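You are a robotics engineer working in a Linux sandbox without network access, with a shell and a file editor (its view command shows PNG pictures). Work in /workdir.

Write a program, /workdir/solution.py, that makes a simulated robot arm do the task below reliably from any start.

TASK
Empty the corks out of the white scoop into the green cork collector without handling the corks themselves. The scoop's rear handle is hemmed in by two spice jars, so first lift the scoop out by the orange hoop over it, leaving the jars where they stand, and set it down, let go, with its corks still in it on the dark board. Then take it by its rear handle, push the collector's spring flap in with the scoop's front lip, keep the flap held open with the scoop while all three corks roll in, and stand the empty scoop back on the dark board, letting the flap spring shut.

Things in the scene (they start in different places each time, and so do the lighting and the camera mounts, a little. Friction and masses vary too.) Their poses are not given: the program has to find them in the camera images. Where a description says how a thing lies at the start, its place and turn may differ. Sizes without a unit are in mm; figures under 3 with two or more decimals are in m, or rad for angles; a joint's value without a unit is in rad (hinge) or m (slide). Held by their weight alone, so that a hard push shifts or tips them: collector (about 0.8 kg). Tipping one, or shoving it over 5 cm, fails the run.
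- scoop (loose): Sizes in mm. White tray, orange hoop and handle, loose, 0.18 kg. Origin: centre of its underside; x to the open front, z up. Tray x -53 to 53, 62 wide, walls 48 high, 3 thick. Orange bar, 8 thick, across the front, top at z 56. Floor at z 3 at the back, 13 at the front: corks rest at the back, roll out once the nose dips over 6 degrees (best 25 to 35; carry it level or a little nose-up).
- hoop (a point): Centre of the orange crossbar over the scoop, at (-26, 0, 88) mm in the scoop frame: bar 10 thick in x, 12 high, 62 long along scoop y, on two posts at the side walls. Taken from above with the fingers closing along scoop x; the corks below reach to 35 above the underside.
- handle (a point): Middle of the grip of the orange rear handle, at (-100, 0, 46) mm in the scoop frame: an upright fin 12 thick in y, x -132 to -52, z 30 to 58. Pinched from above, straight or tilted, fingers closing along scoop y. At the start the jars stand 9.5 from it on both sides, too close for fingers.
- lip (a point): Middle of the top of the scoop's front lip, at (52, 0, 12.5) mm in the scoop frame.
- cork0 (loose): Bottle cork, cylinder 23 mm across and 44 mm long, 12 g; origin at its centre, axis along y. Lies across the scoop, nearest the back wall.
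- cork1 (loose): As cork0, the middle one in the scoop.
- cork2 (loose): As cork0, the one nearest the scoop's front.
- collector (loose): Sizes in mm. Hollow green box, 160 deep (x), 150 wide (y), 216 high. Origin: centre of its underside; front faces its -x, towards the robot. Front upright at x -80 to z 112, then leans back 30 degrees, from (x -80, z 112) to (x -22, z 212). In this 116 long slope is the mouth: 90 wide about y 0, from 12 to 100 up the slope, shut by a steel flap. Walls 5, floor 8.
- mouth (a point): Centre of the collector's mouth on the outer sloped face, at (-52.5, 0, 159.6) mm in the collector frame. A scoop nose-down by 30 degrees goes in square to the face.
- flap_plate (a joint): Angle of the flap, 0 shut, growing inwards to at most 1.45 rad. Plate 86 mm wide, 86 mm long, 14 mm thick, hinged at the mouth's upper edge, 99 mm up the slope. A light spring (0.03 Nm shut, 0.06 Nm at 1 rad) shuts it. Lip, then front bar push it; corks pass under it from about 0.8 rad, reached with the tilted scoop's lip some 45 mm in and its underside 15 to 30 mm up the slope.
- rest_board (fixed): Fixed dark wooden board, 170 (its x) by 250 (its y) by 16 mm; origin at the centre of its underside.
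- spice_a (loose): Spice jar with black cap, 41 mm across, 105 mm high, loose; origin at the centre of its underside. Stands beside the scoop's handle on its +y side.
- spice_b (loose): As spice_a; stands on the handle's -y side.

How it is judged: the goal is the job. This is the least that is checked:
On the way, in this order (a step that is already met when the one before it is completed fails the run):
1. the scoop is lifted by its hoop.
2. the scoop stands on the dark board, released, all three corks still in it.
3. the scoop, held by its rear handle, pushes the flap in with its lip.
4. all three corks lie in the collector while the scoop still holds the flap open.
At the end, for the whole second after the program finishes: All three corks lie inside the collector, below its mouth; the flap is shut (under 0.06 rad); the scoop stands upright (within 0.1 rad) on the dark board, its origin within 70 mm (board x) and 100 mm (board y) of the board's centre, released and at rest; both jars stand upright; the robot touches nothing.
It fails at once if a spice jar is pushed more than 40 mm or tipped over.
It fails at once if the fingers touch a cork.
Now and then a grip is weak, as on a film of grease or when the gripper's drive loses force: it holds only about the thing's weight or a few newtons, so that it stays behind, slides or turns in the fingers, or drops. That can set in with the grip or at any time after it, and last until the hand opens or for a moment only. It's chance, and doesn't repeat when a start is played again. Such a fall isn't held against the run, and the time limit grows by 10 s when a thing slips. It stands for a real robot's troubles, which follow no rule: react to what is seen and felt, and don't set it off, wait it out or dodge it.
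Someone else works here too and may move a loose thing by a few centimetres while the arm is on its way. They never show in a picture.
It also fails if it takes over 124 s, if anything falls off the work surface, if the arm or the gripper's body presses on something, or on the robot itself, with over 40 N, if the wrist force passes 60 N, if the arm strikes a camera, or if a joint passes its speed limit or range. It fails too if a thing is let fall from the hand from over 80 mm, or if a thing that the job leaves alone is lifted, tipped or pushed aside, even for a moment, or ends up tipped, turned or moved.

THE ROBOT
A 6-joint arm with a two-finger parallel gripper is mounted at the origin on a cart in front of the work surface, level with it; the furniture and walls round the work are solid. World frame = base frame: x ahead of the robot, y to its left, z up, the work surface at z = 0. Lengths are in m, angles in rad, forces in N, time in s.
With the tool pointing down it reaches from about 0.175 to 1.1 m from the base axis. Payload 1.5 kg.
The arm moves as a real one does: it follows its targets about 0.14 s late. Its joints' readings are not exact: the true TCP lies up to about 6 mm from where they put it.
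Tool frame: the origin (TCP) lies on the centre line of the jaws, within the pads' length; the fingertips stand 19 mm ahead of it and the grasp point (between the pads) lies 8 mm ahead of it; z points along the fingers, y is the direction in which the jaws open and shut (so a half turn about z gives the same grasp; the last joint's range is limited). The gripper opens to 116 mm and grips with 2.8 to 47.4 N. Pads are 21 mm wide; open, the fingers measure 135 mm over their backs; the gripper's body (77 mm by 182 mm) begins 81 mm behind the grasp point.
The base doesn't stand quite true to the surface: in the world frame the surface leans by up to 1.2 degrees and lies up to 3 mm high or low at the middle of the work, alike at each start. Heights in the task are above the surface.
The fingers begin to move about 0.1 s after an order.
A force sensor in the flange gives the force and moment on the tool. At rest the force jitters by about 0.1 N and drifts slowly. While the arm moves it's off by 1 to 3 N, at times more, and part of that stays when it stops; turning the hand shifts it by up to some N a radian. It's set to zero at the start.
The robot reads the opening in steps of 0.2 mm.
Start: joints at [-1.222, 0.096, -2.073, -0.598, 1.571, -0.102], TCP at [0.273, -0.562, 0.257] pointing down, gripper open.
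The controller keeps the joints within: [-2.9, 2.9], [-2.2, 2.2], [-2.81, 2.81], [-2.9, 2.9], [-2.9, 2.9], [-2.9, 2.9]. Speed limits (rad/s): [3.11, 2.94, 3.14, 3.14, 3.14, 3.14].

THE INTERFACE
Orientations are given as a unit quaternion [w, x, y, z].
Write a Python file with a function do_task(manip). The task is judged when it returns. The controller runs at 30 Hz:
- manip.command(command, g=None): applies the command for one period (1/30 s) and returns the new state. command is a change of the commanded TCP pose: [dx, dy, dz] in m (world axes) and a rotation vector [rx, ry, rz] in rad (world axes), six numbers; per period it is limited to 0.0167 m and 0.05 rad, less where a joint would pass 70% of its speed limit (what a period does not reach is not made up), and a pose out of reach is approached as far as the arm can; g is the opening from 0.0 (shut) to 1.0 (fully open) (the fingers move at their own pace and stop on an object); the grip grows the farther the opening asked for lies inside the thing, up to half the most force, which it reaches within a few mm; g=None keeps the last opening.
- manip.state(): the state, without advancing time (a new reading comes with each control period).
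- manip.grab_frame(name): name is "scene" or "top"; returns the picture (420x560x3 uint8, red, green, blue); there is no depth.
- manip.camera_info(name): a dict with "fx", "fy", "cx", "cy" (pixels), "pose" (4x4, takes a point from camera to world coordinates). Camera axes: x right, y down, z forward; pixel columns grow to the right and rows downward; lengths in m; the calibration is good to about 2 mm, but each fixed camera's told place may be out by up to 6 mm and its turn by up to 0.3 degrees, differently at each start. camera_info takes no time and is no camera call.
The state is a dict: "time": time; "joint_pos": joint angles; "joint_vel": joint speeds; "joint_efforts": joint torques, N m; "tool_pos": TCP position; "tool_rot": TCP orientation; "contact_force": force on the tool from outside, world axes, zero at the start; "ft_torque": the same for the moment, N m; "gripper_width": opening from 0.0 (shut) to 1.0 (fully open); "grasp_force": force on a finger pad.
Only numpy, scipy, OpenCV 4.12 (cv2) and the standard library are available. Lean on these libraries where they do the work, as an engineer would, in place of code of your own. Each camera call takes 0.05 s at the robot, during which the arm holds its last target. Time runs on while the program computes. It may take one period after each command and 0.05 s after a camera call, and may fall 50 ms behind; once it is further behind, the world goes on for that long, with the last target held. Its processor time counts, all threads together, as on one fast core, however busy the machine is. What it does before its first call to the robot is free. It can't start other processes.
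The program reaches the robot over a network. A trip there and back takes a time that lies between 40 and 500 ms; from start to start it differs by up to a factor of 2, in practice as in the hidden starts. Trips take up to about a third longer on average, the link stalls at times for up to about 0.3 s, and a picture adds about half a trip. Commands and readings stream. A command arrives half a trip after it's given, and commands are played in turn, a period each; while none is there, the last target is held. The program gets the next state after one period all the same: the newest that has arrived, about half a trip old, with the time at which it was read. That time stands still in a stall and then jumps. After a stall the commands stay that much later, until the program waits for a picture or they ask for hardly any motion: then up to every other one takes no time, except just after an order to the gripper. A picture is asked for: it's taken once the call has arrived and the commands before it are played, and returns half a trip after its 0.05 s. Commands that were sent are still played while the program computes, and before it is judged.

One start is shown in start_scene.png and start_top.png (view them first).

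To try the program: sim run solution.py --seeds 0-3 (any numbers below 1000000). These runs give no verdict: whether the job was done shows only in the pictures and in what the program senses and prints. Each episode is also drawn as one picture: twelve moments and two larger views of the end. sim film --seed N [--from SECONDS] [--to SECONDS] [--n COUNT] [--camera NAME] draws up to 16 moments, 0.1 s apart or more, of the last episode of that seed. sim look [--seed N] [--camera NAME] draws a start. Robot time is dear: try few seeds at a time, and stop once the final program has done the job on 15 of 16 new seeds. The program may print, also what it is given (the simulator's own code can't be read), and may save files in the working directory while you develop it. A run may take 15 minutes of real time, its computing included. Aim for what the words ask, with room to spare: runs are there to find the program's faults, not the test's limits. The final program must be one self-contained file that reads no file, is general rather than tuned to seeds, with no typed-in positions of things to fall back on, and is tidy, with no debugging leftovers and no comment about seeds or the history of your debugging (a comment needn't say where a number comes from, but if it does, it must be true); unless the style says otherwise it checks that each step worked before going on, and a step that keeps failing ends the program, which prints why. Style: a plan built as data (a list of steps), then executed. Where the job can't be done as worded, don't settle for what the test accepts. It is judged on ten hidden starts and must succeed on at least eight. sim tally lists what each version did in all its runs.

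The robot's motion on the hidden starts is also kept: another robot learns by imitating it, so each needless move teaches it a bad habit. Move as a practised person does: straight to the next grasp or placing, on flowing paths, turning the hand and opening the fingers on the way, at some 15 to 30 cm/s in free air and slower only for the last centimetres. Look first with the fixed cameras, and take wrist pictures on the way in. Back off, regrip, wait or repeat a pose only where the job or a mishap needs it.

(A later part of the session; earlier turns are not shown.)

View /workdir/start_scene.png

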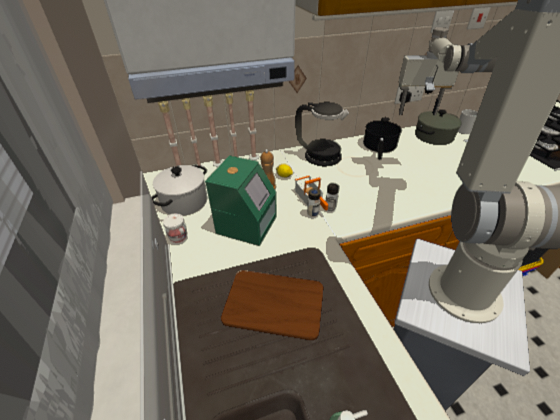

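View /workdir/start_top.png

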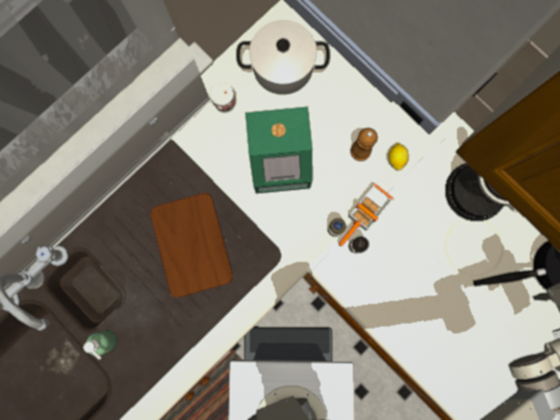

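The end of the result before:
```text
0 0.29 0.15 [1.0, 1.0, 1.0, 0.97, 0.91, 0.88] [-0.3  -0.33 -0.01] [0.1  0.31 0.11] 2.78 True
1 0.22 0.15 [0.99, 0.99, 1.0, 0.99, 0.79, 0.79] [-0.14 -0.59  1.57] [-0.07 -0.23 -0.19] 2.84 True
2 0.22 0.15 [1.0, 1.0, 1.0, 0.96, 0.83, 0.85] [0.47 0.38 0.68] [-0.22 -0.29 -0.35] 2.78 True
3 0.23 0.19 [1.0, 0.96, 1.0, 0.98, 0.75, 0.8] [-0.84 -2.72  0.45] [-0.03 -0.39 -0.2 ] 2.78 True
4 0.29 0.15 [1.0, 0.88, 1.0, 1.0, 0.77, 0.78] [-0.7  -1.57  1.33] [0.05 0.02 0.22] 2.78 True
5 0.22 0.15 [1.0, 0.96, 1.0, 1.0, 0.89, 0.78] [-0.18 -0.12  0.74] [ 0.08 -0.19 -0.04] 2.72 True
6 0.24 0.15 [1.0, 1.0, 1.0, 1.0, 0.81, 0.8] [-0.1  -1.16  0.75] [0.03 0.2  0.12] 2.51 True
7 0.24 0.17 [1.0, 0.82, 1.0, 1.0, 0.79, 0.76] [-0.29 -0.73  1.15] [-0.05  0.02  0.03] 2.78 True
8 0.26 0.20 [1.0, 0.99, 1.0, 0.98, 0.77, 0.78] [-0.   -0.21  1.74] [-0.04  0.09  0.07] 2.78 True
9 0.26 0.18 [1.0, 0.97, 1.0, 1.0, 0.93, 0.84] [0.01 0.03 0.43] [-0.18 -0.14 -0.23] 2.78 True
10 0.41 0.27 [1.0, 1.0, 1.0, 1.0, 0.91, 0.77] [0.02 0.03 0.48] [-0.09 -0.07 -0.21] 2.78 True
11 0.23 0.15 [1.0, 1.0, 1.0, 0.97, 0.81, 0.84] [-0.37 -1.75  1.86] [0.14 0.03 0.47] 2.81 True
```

```bash
cd /workdir; python3 - <<'E'
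s=open('solution.py').read()
s=s.replace('''its tint."""

    def __init__(self, painted, plain, mix, gamma, contrast, step, margin):
        self.painted, self.plain, self.contrast = painted, plain, contrast
''','''its tint.

    Its edges are sampled every `step` mm, up to `margin` from the corners. Those lower than
    `shaded` mm lie in its own shade when seen from above, and are then left out.
    """

    def __init__(self, painted, plain, mix, gamma, contrast, step, margin, shaded=-1):
        self.painted, self.plain, self.contrast, self.shaded = painted, plain, contrast, shaded * MM
''')
s=s.replace("step=3, margin=1.4)","step=3, margin=1.4, shaded=45)")
s=s.replace("        point, along, out = point[keep]","        keep &= (point[:, 2] > model.shaded) | (sight[:, 2] > -0.9)\n        point, along, out = point[keep]")
open('solution.py','w').write(s)
E
OMP_NUM_THREADS=1 python3 tv.py; cat solution.py rec.py > dev.py; sim run dev.py --seeds 0
```

```text
0 0.23 0.16 [1.0, 1.0, 1.0, 0.97, 0.93, 0.89] [-0.15 -0.08  0.48] [ 0.06  0.21 -0.11] 2.78 True
1 0.21 0.15 [0.99, 0.99, 1.0, 0.99, 0.94, 0.78] [0.27 0.59 0.41] [-0.08 -0.34 -0.15] 2.87 True
2 0.24 0.15 [1.0, 1.0, 1.0, 0.96, 0.95, 0.84] [0.38 0.3  0.35] [-0.14 -0.18 -0.2 ] 2.78 True
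3 0.22 0.14 [1.0, 0.96, 1.0, 0.98, 0.91, 0.79] [0.07 0.27 0.11] [-0.02 -0.43  0.08] 2.78 True
4 0.23 0.15 [1.0, 0.88, 1.0, 1.0, 0.9, 0.78] [-0.22 -0.28 -0.24] [ 0.05 -0.01  0.24] 2.78 True
5 0.22 0.15 [1.0, 0.96, 1.0, 1.0, 0.92, 0.78] [-0.06  0.1  -0.06] [ 0.09 -0.11  0.14] 2.70 True
6 0.22 0.14 [1.0, 1.0, 1.0, 1.0, 0.93, 0.8] [-0.02 -0.08 -0.07] [0.03 0.2  0.23] 2.54 True
7 0.23 0.15 [1.0, 0.79, 1.0, 1.0, 0.92, 0.74] [0.29 0.34 0.21] [-0.19 -0.25 -0.01] 2.78 True
8 0.22 0.14 [1.0, 0.99, 1.0, 0.98, 0.9, 0.78] [0.37 0.44 0.32] [-0.07  0.02  0.05] 2.78 True
9 0.23 0.15 [1.0, 0.96, 1.0, 1.0, 0.94, 0.84] [0.06 0.05 0.1 ] [-0.13 -0.13 -0.16] 2.78 True
10 0.22 0.14 [1.0, 1.0, 1.0, 1.0, 0.93, 0.78] [0.44 0.61 0.4 ] [-0.19 -0.26 -0.15] 2.78 True
11 0.22 0.15 [1.0, 1.0, 1.0, 0.97, 0.93, 0.84] [-0.07 -0.23 -0.42] [0.18 0.15 0.6 ] 2.81 True
seed 0: ran (28.78 s, 0.35 s of it while the program computed)
  peaks (forces smoothed over 0.04 s; joint_speed as a share of its limit): {'wrist_N': 23.07, 'joint_speed': 0.47}
  printed:
     0.0 find things    dF=0.0 q3=0.00 B2=1.00 C2=0.98 S2=0.90 scoop [559.  -98.8  -0.2 -41. ] col [702.7  10.3  -0.5 -16.6]
     1.0 reach hoop     dF=10.7 q3=-2.38 S1=0.89 C1=0.98 scoop [-0.1  0.1  0.  -0.1] col [-0.8  0.1  0.2  0. ]
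     4.2 grip hoop      dF=1.3 q3=-2.35 
     6.1 carry to board dF=3.6 q3=-2.49 
     9.7 set down       dF=25.8 q3=-2.18 scoop [-256.1  301.    16.    24.5]
    11.0 reach handle   dF=7.2 q3=-2.36 S1=0.95 corks=2.70 C1=1.00 bias [-4.1  1.2 -0. ] scoop [0.  4.2 0.  0.3] col [-3.3 -0.  -0.  -0. ]
    13.4 grip handle    dF=2.4 q3=-2.37 
    15.3 heft           dF=2.2 q3=-2.35 
    15.9 carry to mouth dF=1.8 q3=-2.68 C2=0.94 S2=0.94 held-nominal [-2.5 -2.   4.8  0.1  0.1  0. ] nose [-47.9  -1.9   1.5   0.1 -34.9  -0. ] col [-0.2 -0.1  0.  -0. ]
    18.3 pour           dF=4.5 q3=-2.69 S1=0.77 held-nominal [ 2.2 -1.3 -9.7  0.   3.8  0. ] nose [51.9 -1.3  6.8  0.   4.8  0. ]
    21.4 carry back     dF=5.3 q3=-2.38 S2=0.80 held-nominal [-4.4  1.  -3.9 -0.   4.4  0. ] nose [-74.  239.3 -35.9   0.4 -25.7  -0.2] corks=0.00 C2=0.99 col [0.1 0.  0.1 0. ]
    24.2 stand scoop    dF=4.3 q3=-2.35 scoop [ 0.4 -0.  -0.   0. ]
    26.1 retire         dF=1.8 q3=-2.38 S1=0.91 scoop [ 1.1 -2.9 -0.   0.3]
    data/r_0.35496.pkl
seed 0 drawn, picture: /workdir/pics/film_16_0.png
1 run
```

```bash
cd /workdir; sed -i "s/np.clip(g('ft_torque'),-.6,.6)/np.clip(g('ft_torque'),-1,1)/" show.py; python3 show.py data/r_0.35496.pkl; sim film --seed 0 --from 18.5 --to 23 --n 12; python3 - <<'E'
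import pickle,numpy as np
np.set_printoptions(precision=2,suppress=True,linewidth=200)
d=pickle.load(open('data/r_0.35496.pkl','rb'))
for c,g,s in d['log']:
    t=s['time']
    if 2.5<t<3.7 or 9.5<t<11.2 or 14.6<t<16.2: print('%.2f'%t,g and round(g*116,1),s['tool_pos']*1e3,s['contact_force'],s['ft_torque'],round(s['grasp_force'],1),round(s['gripper_width']*116,1))
E
```

View /workdir/pics/F.png

View /workdir/pics/P.png

```text
picture: /workdir/pics/part_0_0.png
2.52 52.0 [ 389.62 -352.11  217.38] [-6.1  -1.72 -0.03] [-0.03  0.16  0.05] 0.0 52.0
2.56 52.0 [ 394.07 -344.05  215.81] [-5.21 -1.49  0.56] [-0.04  0.17  0.04] 0.0 52.0
2.59 52.0 [ 398.47 -336.06  214.26] [-6.14 -1.87 -0.05] [-0.05  0.17  0.03] 0.0 52.0
2.62 52.0 [ 402.93 -328.01  212.7 ] [-5.15 -2.34 -0.17] [-0.06  0.18  0.04] 0.0 52.0
2.66 52.0 [ 407.39 -319.96  211.15] [-5.46 -1.82 -0.07] [-0.04  0.2   0.05] 0.0 52.0
2.69 52.0 [ 411.84 -311.91  209.58] [-6.13 -2.1  -0.41] [-0.07  0.2   0.04] 0.0 52.0
2.73 52.0 [ 416.28 -303.86  208.16] [-5.25 -1.53 -1.63] [-0.05  0.19  0.05] 0.0 52.0
2.76 52.0 [ 420.76 -295.85  206.95] [-4.95 -1.09 -1.38] [-0.06  0.19  0.04] 0.0 52.0
2.79 52.0 [ 425.26 -287.85  205.94] [-5.61 -2.18 -1.1 ] [-0.08  0.2   0.05] 0.0 52.0
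2.83 52.0 [ 429.8  -279.87  205.12] [-6.48 -2.16  0.04] [-0.09  0.21  0.05] 0.0 52.0
2.86 52.0 [ 434.39 -271.94  204.35] [-6.39 -3.31  0.35] [-0.07  0.22  0.05] 0.0 52.0
2.89 52.0 [ 438.98 -263.98  203.39] [-6.39 -4.28  0.65] [-0.09  0.21  0.05] 0.0 52.0
2.92 52.0 [ 443.53 -255.99  202.23] [-5.2  -3.5  -0.21] [-0.09  0.21  0.06] 0.0 52.0
2.96 52.0 [ 448.02 -247.96  200.86] [-6.83 -3.29  0.51] [-0.09  0.21  0.06] 0.0 52.0
2.99 52.0 [ 452.5  -239.92  199.38] [-6.89 -4.87  0.08] [-0.1   0.22  0.06] 0.0 52.0
3.02 52.0 [ 456.95 -231.87  197.81] [-6.83 -4.87  1.42] [-0.11  0.21  0.05] 0.0 52.0
3.06 52.0 [ 461.4  -223.83  196.23] [-6.46 -3.89  0.88] [-0.11  0.22  0.08] 0.0 52.0
3.09 52.0 [ 465.81 -215.82  194.63] [-6.63 -2.5   0.4 ] [-0.13  0.24  0.08] 0.0 52.0
3.12 52.0 [ 470.08 -207.8   192.89] [-6.65 -4.06 -0.38] [-0.14  0.21  0.07] 0.0 52.0
3.16 52.0 [ 474.12 -199.81  191.02] [-7.23 -4.48 -0.67] [-0.13  0.22  0.07] 0.0 52.0
3.19 52.0 [ 477.93 -191.87  188.96] [-6.88 -5.3   0.38] [-0.13  0.22  0.07] 0.0 52.0
3.23 52.0 [ 481.48 -184.07  186.77] [-6.82 -5.83  0.43] [-0.13  0.22  0.07] 0.0 52.0
3.26 52.0 [ 484.76 -176.47  184.45] [-6.19 -4.47  0.24] [-0.11  0.23  0.07] 0.0 52.0
3.29 52.0 [ 487.8  -169.16  182.05] [-6.7  -5.04 -0.31] [-0.14  0.22  0.09] 0.0 52.0
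3.33 52.0 [ 490.55 -162.15  179.55] [-5.98 -6.03 -0.35] [-0.13  0.23  0.08] 0.0 52.0
3.36 52.0 [ 493.24 -155.57  177.16] [-7.25 -6.06 -0.64] [-0.14  0.24  0.08] 0.0 52.0
3.39 52.0 [ 496.   -149.46  175.01] [-7.7  -5.51  0.14] [-0.13  0.25  0.1 ] 0.0 52.0
3.42 52.0 [ 498.85 -143.81  173.1 ] [-7.55 -5.54  0.29] [-0.15  0.23  0.09] 0.0 52.0
3.46 52.0 [ 501.72 -138.55  171.33] [-7.12 -5.19  0.33] [-0.14  0.23  0.09] 0.0 52.0
3.49 52.0 [ 504.55 -133.6   169.65] [-6.98 -5.08 -0.5 ] [-0.16  0.23  0.1 ] 0.0 52.0
3.52 52.0 [ 507.28 -128.87  167.98] [-6.44 -5.82 -0.74] [-0.17  0.23  0.07] 0.0 52.0
3.56 52.0 [ 509.92 -124.3   166.29] [-6.61 -7.14 -0.39] [-0.18  0.22  0.09] 0.0 52.0
3.59 52.0 [ 512.48 -119.86  164.57] [-7.47 -5.67 -0.16] [-0.18  0.24  0.09] 0.0 52.0
3.62 52.0 [ 515.13 -115.58  162.86] [-7.65 -6.59 -1.08] [-0.19  0.25  0.09] 0.0 52.0
3.66 52.0 [ 517.92 -111.47  161.18] [-7.64 -6.67 -0.61] [-0.2   0.25  0.1 ] 0.0 52.0
3.69 52.0 [ 520.76 -107.48  159.53] [-7.23 -6.9  -0.  ] [-0.19  0.23  0.08] 0.0 52.0
9.53 None [535.45 302.17 129.61] [-5.36 -9.31 -2.13] [-0.29  0.17  0.12] 23.7 9.7
9.57 None [535.96 302.45 127.51] [-5.66 -9.41 -1.56] [-0.28  0.2   0.11] 23.7 9.7
9.60 None [536.36 302.66 125.48] [-5.3  -9.64 -1.06] [-0.28  0.2   0.11] 23.7 9.7
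9.63 None [536.67 302.83 123.58] [-5.32 -9.41 -1.73] [-0.27  0.21  0.11] 23.7 9.7
9.67 None [536.92 302.96 121.82] [-6.03 -9.83 -1.48] [-0.28  0.22  0.11] 23.7 9.7
9.70 9.1 [537.13 303.07 120.26] [-5.78 -9.43 -1.9 ] [-0.29  0.19  0.1 ] 23.7 9.7
9.73 None [537.34 303.18 118.93] [-5.82 -9.35 -2.08] [-0.3   0.21  0.12] 23.7 9.7
9.77 None [537.5  303.3  117.83] [-6.19 -9.18 -1.76] [-0.29  0.21  0.11] 23.7 9.7
9.80 None [537.68 303.41 116.98] [-5.82 -9.17 -1.94] [-0.3   0.2   0.11] 23.7 9.7
9.83 None [537.85 303.5  116.36] [-5.82 -9.4  -1.61] [-0.29  0.2   0.11] 23.7 9.7
9.87 None [538.01 303.61 115.95] [-5.94 -9.37 -2.01] [-0.29  0.2   0.1 ] 23.7 9.7
9.90 None [538.15 303.71 115.69] [-6.08 -9.14 -1.79] [-0.29  0.2   0.1 ] 23.7 9.7
9.93 None [538.3  303.79 115.57] [-6.16 -9.25 -1.71] [-0.29  0.21  0.1 ] 23.7 9.7
9.97 None [538.43 303.89 115.56] [-6.24 -9.51 -1.89] [-0.28  0.21  0.1 ] 23.7 9.7
10.00 None [538.56 303.97 115.61] [-5.83 -9.48 -1.6 ] [-0.3   0.21  0.12] 23.7 9.7
10.03 None [538.66 304.03 115.63] [-5.85 -9.24 -1.8 ] [-0.29  0.22  0.1 ] 23.7 9.7
10.07 None [538.77 304.09 115.63] [-5.96 -9.53 -1.43] [-0.3   0.21  0.11] 23.7 9.7
10.10 None [538.85 304.14 115.53] [-5.95 -9.49 -1.34] [-0.29  0.23  0.12] 23.7 9.7
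10.13 None [538.93 304.13 115.35] [-5.6  -9.46 -1.74] [-0.29  0.2   0.1 ] 23.7 9.7
10.17 None [538.99 304.12 115.06] [-6.15 -9.07 -1.47] [-0.29  0.21  0.1 ] 23.7 9.7
10.20 None [539.01 304.14 114.68] [-6.   -9.35 -1.66] [-0.3   0.21  0.1 ] 23.7 9.7
10.23 None [539.03 304.16 114.27] [-6.11 -9.27 -1.6 ] [-0.3   0.21  0.12] 23.7 9.7
10.27 None [539.06 304.16 113.84] [-6.04 -9.28 -1.91] [-0.29  0.21  0.12] 23.7 9.7
10.30 None [539.09 304.18 113.4 ] [-5.73 -9.61 -1.44] [-0.29  0.2   0.12] 23.7 9.7
10.33 None [539.12 304.2  112.97] [-5.65 -9.37 -1.87] [-0.29  0.22  0.11] 23.7 9.7
10.37 None [539.16 304.2  112.54] [-6.08 -9.54 -1.6 ] [-0.28  0.22  0.1 ] 23.7 9.7
10.40 None [539.21 304.23 112.14] [-6.   -9.14 -1.61] [-0.28  0.21  0.09] 23.7 9.7
10.43 None [539.26 304.25 111.78] [-5.69 -9.39 -1.74] [-0.29  0.2   0.1 ] 23.7 9.7
10.47 None [539.3  304.28 111.38] [-5.48 -8.91 -1.54] [-0.28  0.21  0.09] 23.7 9.7
10.50 None [539.37 304.3  111.03] [-5.77 -9.11 -1.41] [-0.29  0.21  0.1 ] 23.7 9.7
10.53 None [539.42 304.31 110.66] [-5.77 -9.18 -1.39] [-0.29  0.21  0.1 ] 23.7 9.7
10.57 None [539.68 304.47 110.56] [-7.99 -9.63  4.92] [-0.38  0.63  0.1 ] 23.6 9.7
10.60 52.0 [540.02 304.59 110.55] [-7.73 -9.8   6.93] [-0.46  0.72  0.1 ] 23.6 9.7
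10.63 52.0 [540.27 304.71 110.53] [ -8.72 -10.29   9.77] [-0.49  0.89  0.08] 23.6 9.7
10.67 52.0 [540.52 304.82 110.51] [ -9.25 -10.24  12.07] [-0.53  1.02  0.1 ] 23.6 9.7
10.70 52.0 [540.77 304.93 110.49] [ -9.73 -10.3   13.91] [-0.56  1.16  0.09] 23.6 9.7
10.73 52.0 [541.01 305.06 110.48] [-10.78 -10.55  15.79] [-0.61  1.28  0.1 ] 23.6 9.7
10.77 52.0 [541.28 305.18 110.48] [-11.73 -10.45  18.58] [-0.63  1.42  0.09] 23.6 9.7
10.80 52.0 [541.53 305.3  110.46] [-12.34 -10.74  20.57] [-0.65  1.56  0.09] 23.6 9.7
10.83 52.0 [541.84 305.43 110.45] [-12.4  -10.73  21.08] [-0.65  1.6   0.08] 23.6 9.7
10.87 52.0 [542.16 305.58 110.45] [-12.71 -10.68  22.17] [-0.67  1.67  0.09] 23.6 9.7
10.90 52.0 [542.47 305.7  110.45] [-12.54 -10.52  22.95] [-0.66  1.69  0.08] 23.6 9.7
10.93 52.0 [542.3  305.56 109.88] [-5.45 -9.48 -0.1 ] [-0.25  0.19  0.1 ] 0.0 10.8
10.97 52.0 [542.25 305.56 109.4 ] [-4.9  -8.49  1.31] [-0.24  0.1   0.09] 0.0 13.3
11.00 52.0 [541.88 305.41 108.57] [-6.37 -9.36 -1.76] [-0.29  0.27  0.12] 0.0 16.9
11.03 52.0 [541.87 305.41 108.2 ] [-5.55 -9.2   0.51] [-0.25  0.18  0.11] 0.0 20.9
11.07 52.0 [541.75 305.34 107.81] [-5.74 -9.06 -0.37] [-0.28  0.22  0.1 ] 0.0 25.0
11.10 52.0 [541.67 305.31 107.57] [-5.96 -9.72 -0.32] [-0.29  0.22  0.1 ] 0.0 29.2
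11.13 52.0 [541.67 305.3  107.49] [-5.65 -9.58 -0.05] [-0.28  0.2   0.1 ] 0.0 33.5
11.17 52.0 [541.64 305.29 107.42] [-6.27 -9.3  -0.26] [-0.29  0.23  0.1 ] 0.0 38.0
14.62 0.0 [474.53 324.78  70.74] [-4.33 -1.45 -1.34] [ 0.05  0.36 -0.01] 0.0 52.0
14.65 0.0 [474.92 325.15  68.83] [-4.43 -1.36 -1.44] [0.05 0.36 0.  ] 0.0 52.0
14.68 0.0 [475.21 325.42  66.98] [-4.4  -0.86 -1.55] [0.05 0.37 0.  ] 0.0 52.0
14.72 0.0 [475.39 325.62  65.28] [-4.36 -1.45 -1.45] [ 0.04  0.38 -0.  ] 0.0 52.0
14.75 0.0 [475.48 325.74  63.8 ] [-4.48 -1.39 -1.53] [0.05 0.36 0.01] 0.0 52.0
14.78 0.0 [475.53 325.84  62.67] [-4.36 -1.05 -1.3 ] [ 0.04  0.38 -0.01] 0.0 52.0
14.82 0.0 [475.57 325.9   61.88] [-4.46 -1.14 -1.45] [ 0.04  0.34 -0.  ] 0.0 52.0
14.85 0.0 [475.64 325.96  61.45] [-4.4  -1.41 -1.52] [0.04 0.36 0.  ] 0.0 52.0
14.88 0.0 [475.72 326.04  61.29] [-4.48 -1.42 -1.64] [ 0.04  0.36 -0.01] 0.0 52.0
14.92 0.0 [475.85 326.13  61.35] [-4.15 -1.53 -1.58] [0.05 0.37 0.01] 0.0 51.1
14.95 0.0 [475.97 326.23  61.49] [-4.41 -1.26 -1.44] [0.05 0.36 0.01] 0.0 48.4
14.98 0.0 [476.06 326.3   61.59] [-4.51 -1.12 -1.45] [0.04 0.37 0.  ] 0.0 44.8
15.02 0.0 [476.14 326.35  61.67] [-4.63 -1.32 -1.44] [ 0.04  0.37 -0.01] 0.0 40.9
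15.05 0.0 [476.17 326.38  61.7 ] [-4.26 -1.33 -1.15] [ 0.04  0.37 -0.  ] 0.0 36.8
15.08 0.0 [476.2  326.39  61.72] [-4.56 -0.93 -1.3 ] [0.04 0.37 0.  ] 0.0 32.5
15.12 0.0 [476.21 326.41  61.74] [-4.38 -1.31 -1.46] [0.04 0.37 0.01] 0.0 28.2
15.15 0.0 [476.23 326.41  61.75] [-4.74 -1.21 -1.43] [ 0.03  0.37 -0.01] 0.0 23.8
15.18 0.0 [476.24 326.42  61.76] [-4.54 -1.08 -1.31] [ 0.02  0.37 -0.  ] 0.0 19.5
15.22 0.0 [476.26 326.45  61.77] [-4.48 -0.92 -1.49] [0.09 0.4  0.01] 0.1 15.0
15.25 0.0 [476.28 326.5   61.79] [-5.34  1.47 -0.87] [0.34 0.49 0.1 ] 23.6 11.8
15.28 0.0 [476.29 326.41  61.78] [-4.25 -1.06 -2.01] [-0.01  0.41 -0.04] 23.6 11.8
15.32 None [476.3  326.41  61.79] [-4.31 -1.46 -1.83] [ 0.01  0.4  -0.03] 23.6 11.8
15.35 None [476.3 326.4  61.8] [-4.46 -1.58 -1.68] [ 0.01  0.42 -0.02] 23.6 11.8
15.38 None [476.3  326.4   61.79] [-4.63 -1.46 -2.01] [ 0.01  0.43 -0.02] 23.6 11.8
15.42 None [476.3  326.4   61.79] [-4.9  -1.5  -1.92] [ 0.01  0.42 -0.03] 23.6 11.8
15.45 None [476.3  326.41  61.79] [-4.3  -1.27 -1.84] [ 0.02  0.42 -0.02] 23.6 11.8
15.48 None [476.31 326.41  61.8 ] [-4.68 -1.28 -1.84] [ 0.03  0.42 -0.03] 23.6 11.8
15.52 None [476.3  326.4   61.79] [-4.64 -1.68 -1.84] [ 0.02  0.42 -0.02] 23.6 11.8
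15.55 None [476.3  326.41  61.8 ] [-4.45 -1.63 -2.06] [ 0.02  0.43 -0.03] 23.6 11.8
15.58 None [476.3  326.41  61.8 ] [-4.41 -1.35 -1.92] [ 0.02  0.43 -0.02] 23.6 11.8
15.62 None [476.29 326.4   61.78] [-4.38 -1.53 -1.75] [ 0.02  0.41 -0.03] 23.6 11.8
15.65 None [476.3  326.4   61.79] [-4.34 -1.61 -1.9 ] [ 0.    0.44 -0.03] 23.6 11.8
15.68 None [476.36 326.35  61.87] [-4.18 -1.45 -2.87] [ 0.05  0.53 -0.02] 23.6 11.8
15.72 None [476.59 326.43  62.27] [-4.03 -1.39 -3.17] [ 0.08  0.61 -0.03] 23.6 11.8
15.75 None [476.96 326.65  62.93] [-3.95 -1.55 -3.89] [ 0.13  0.66 -0.01] 23.6 11.8
15.78 None [477.53 326.91  63.87] [-3.91 -1.14 -3.94] [ 0.09  0.67 -0.01] 23.6 11.8
15.82 None [478.23 327.38  65.09] [-4.32 -1.4  -3.73] [ 0.12  0.66 -0.01] 23.6 11.8
15.85 None [479.   327.95  66.52] [-4.3  -1.23 -3.79] [ 0.1   0.65 -0.  ] 23.6 11.8
15.88 None [479.66 328.55  68.03] [-3.46 -0.94 -3.76] [0.14 0.61 0.02] 23.6 11.8
15.92 None [479.88 328.95  69.29] [-3.56 -0.81 -3.89] [0.15 0.61 0.01] 23.6 11.8
15.95 None [479.61 329.09  70.19] [-3.82 -0.6  -3.64] [0.13 0.62 0.01] 23.6 11.8
15.98 None [478.97 329.01  70.73] [-3.92 -0.8  -3.7 ] [0.14 0.65 0.02] 23.6 11.8
16.02 None [478.1  328.77  70.95] [-4.4  -1.22 -3.74] [ 0.13  0.68 -0.01] 23.6 11.8
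16.05 None [477.23 328.46  71.  ] [-4.32 -1.46 -3.88] [ 0.13  0.7  -0.  ] 23.6 11.8
16.08 None [476.47 328.13  70.94] [-3.9  -1.39 -4.04] [ 0.14  0.7  -0.01] 23.6 11.8
16.12 None [475.91 327.83  70.87] [-4.1  -1.1  -3.91] [ 0.13  0.71 -0.01] 23.6 11.8
16.15 None [475.61 327.57  70.89] [-4.18 -1.22 -4.2 ] [ 0.14  0.72 -0.02] 23.6 11.8
16.18 None [475.51 327.38  70.97] [-4.26 -1.3  -3.95] [ 0.13  0.72 -0.01] 23.6 11.8
```

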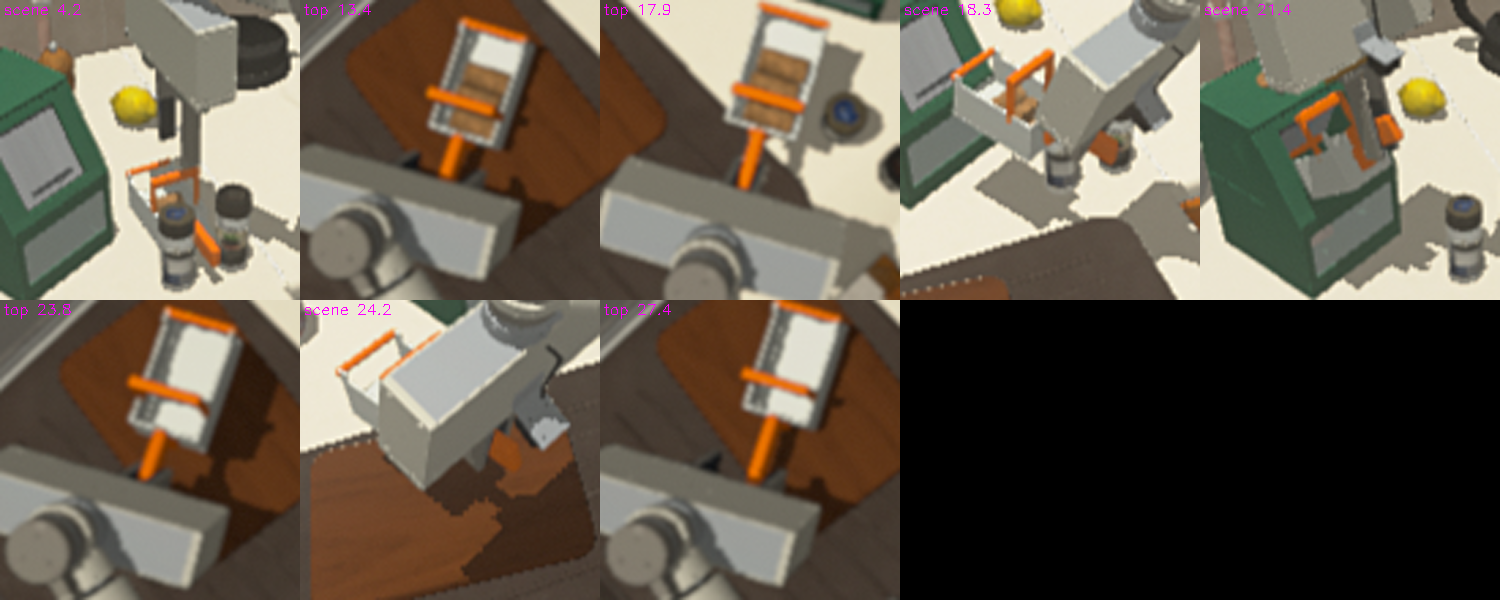

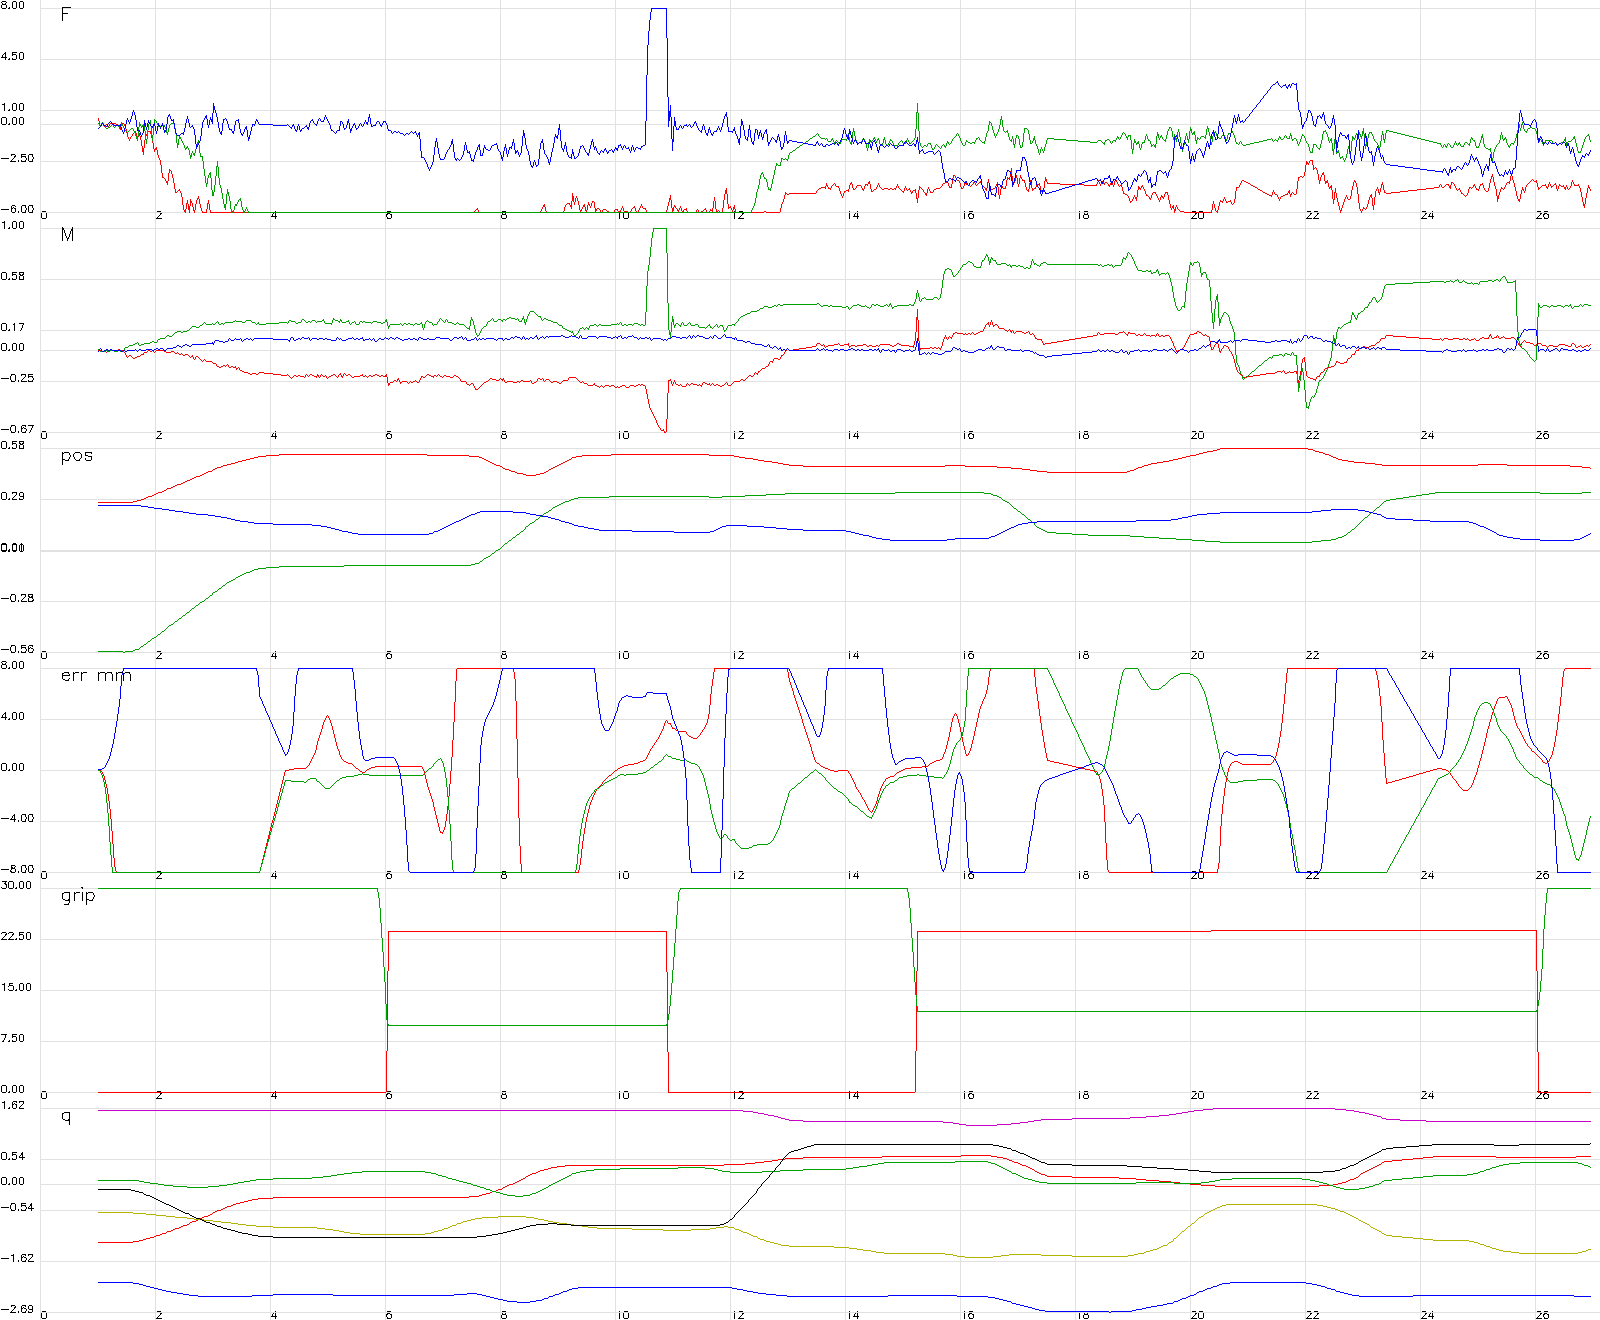

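View /workdir/pics/part_0_0.png

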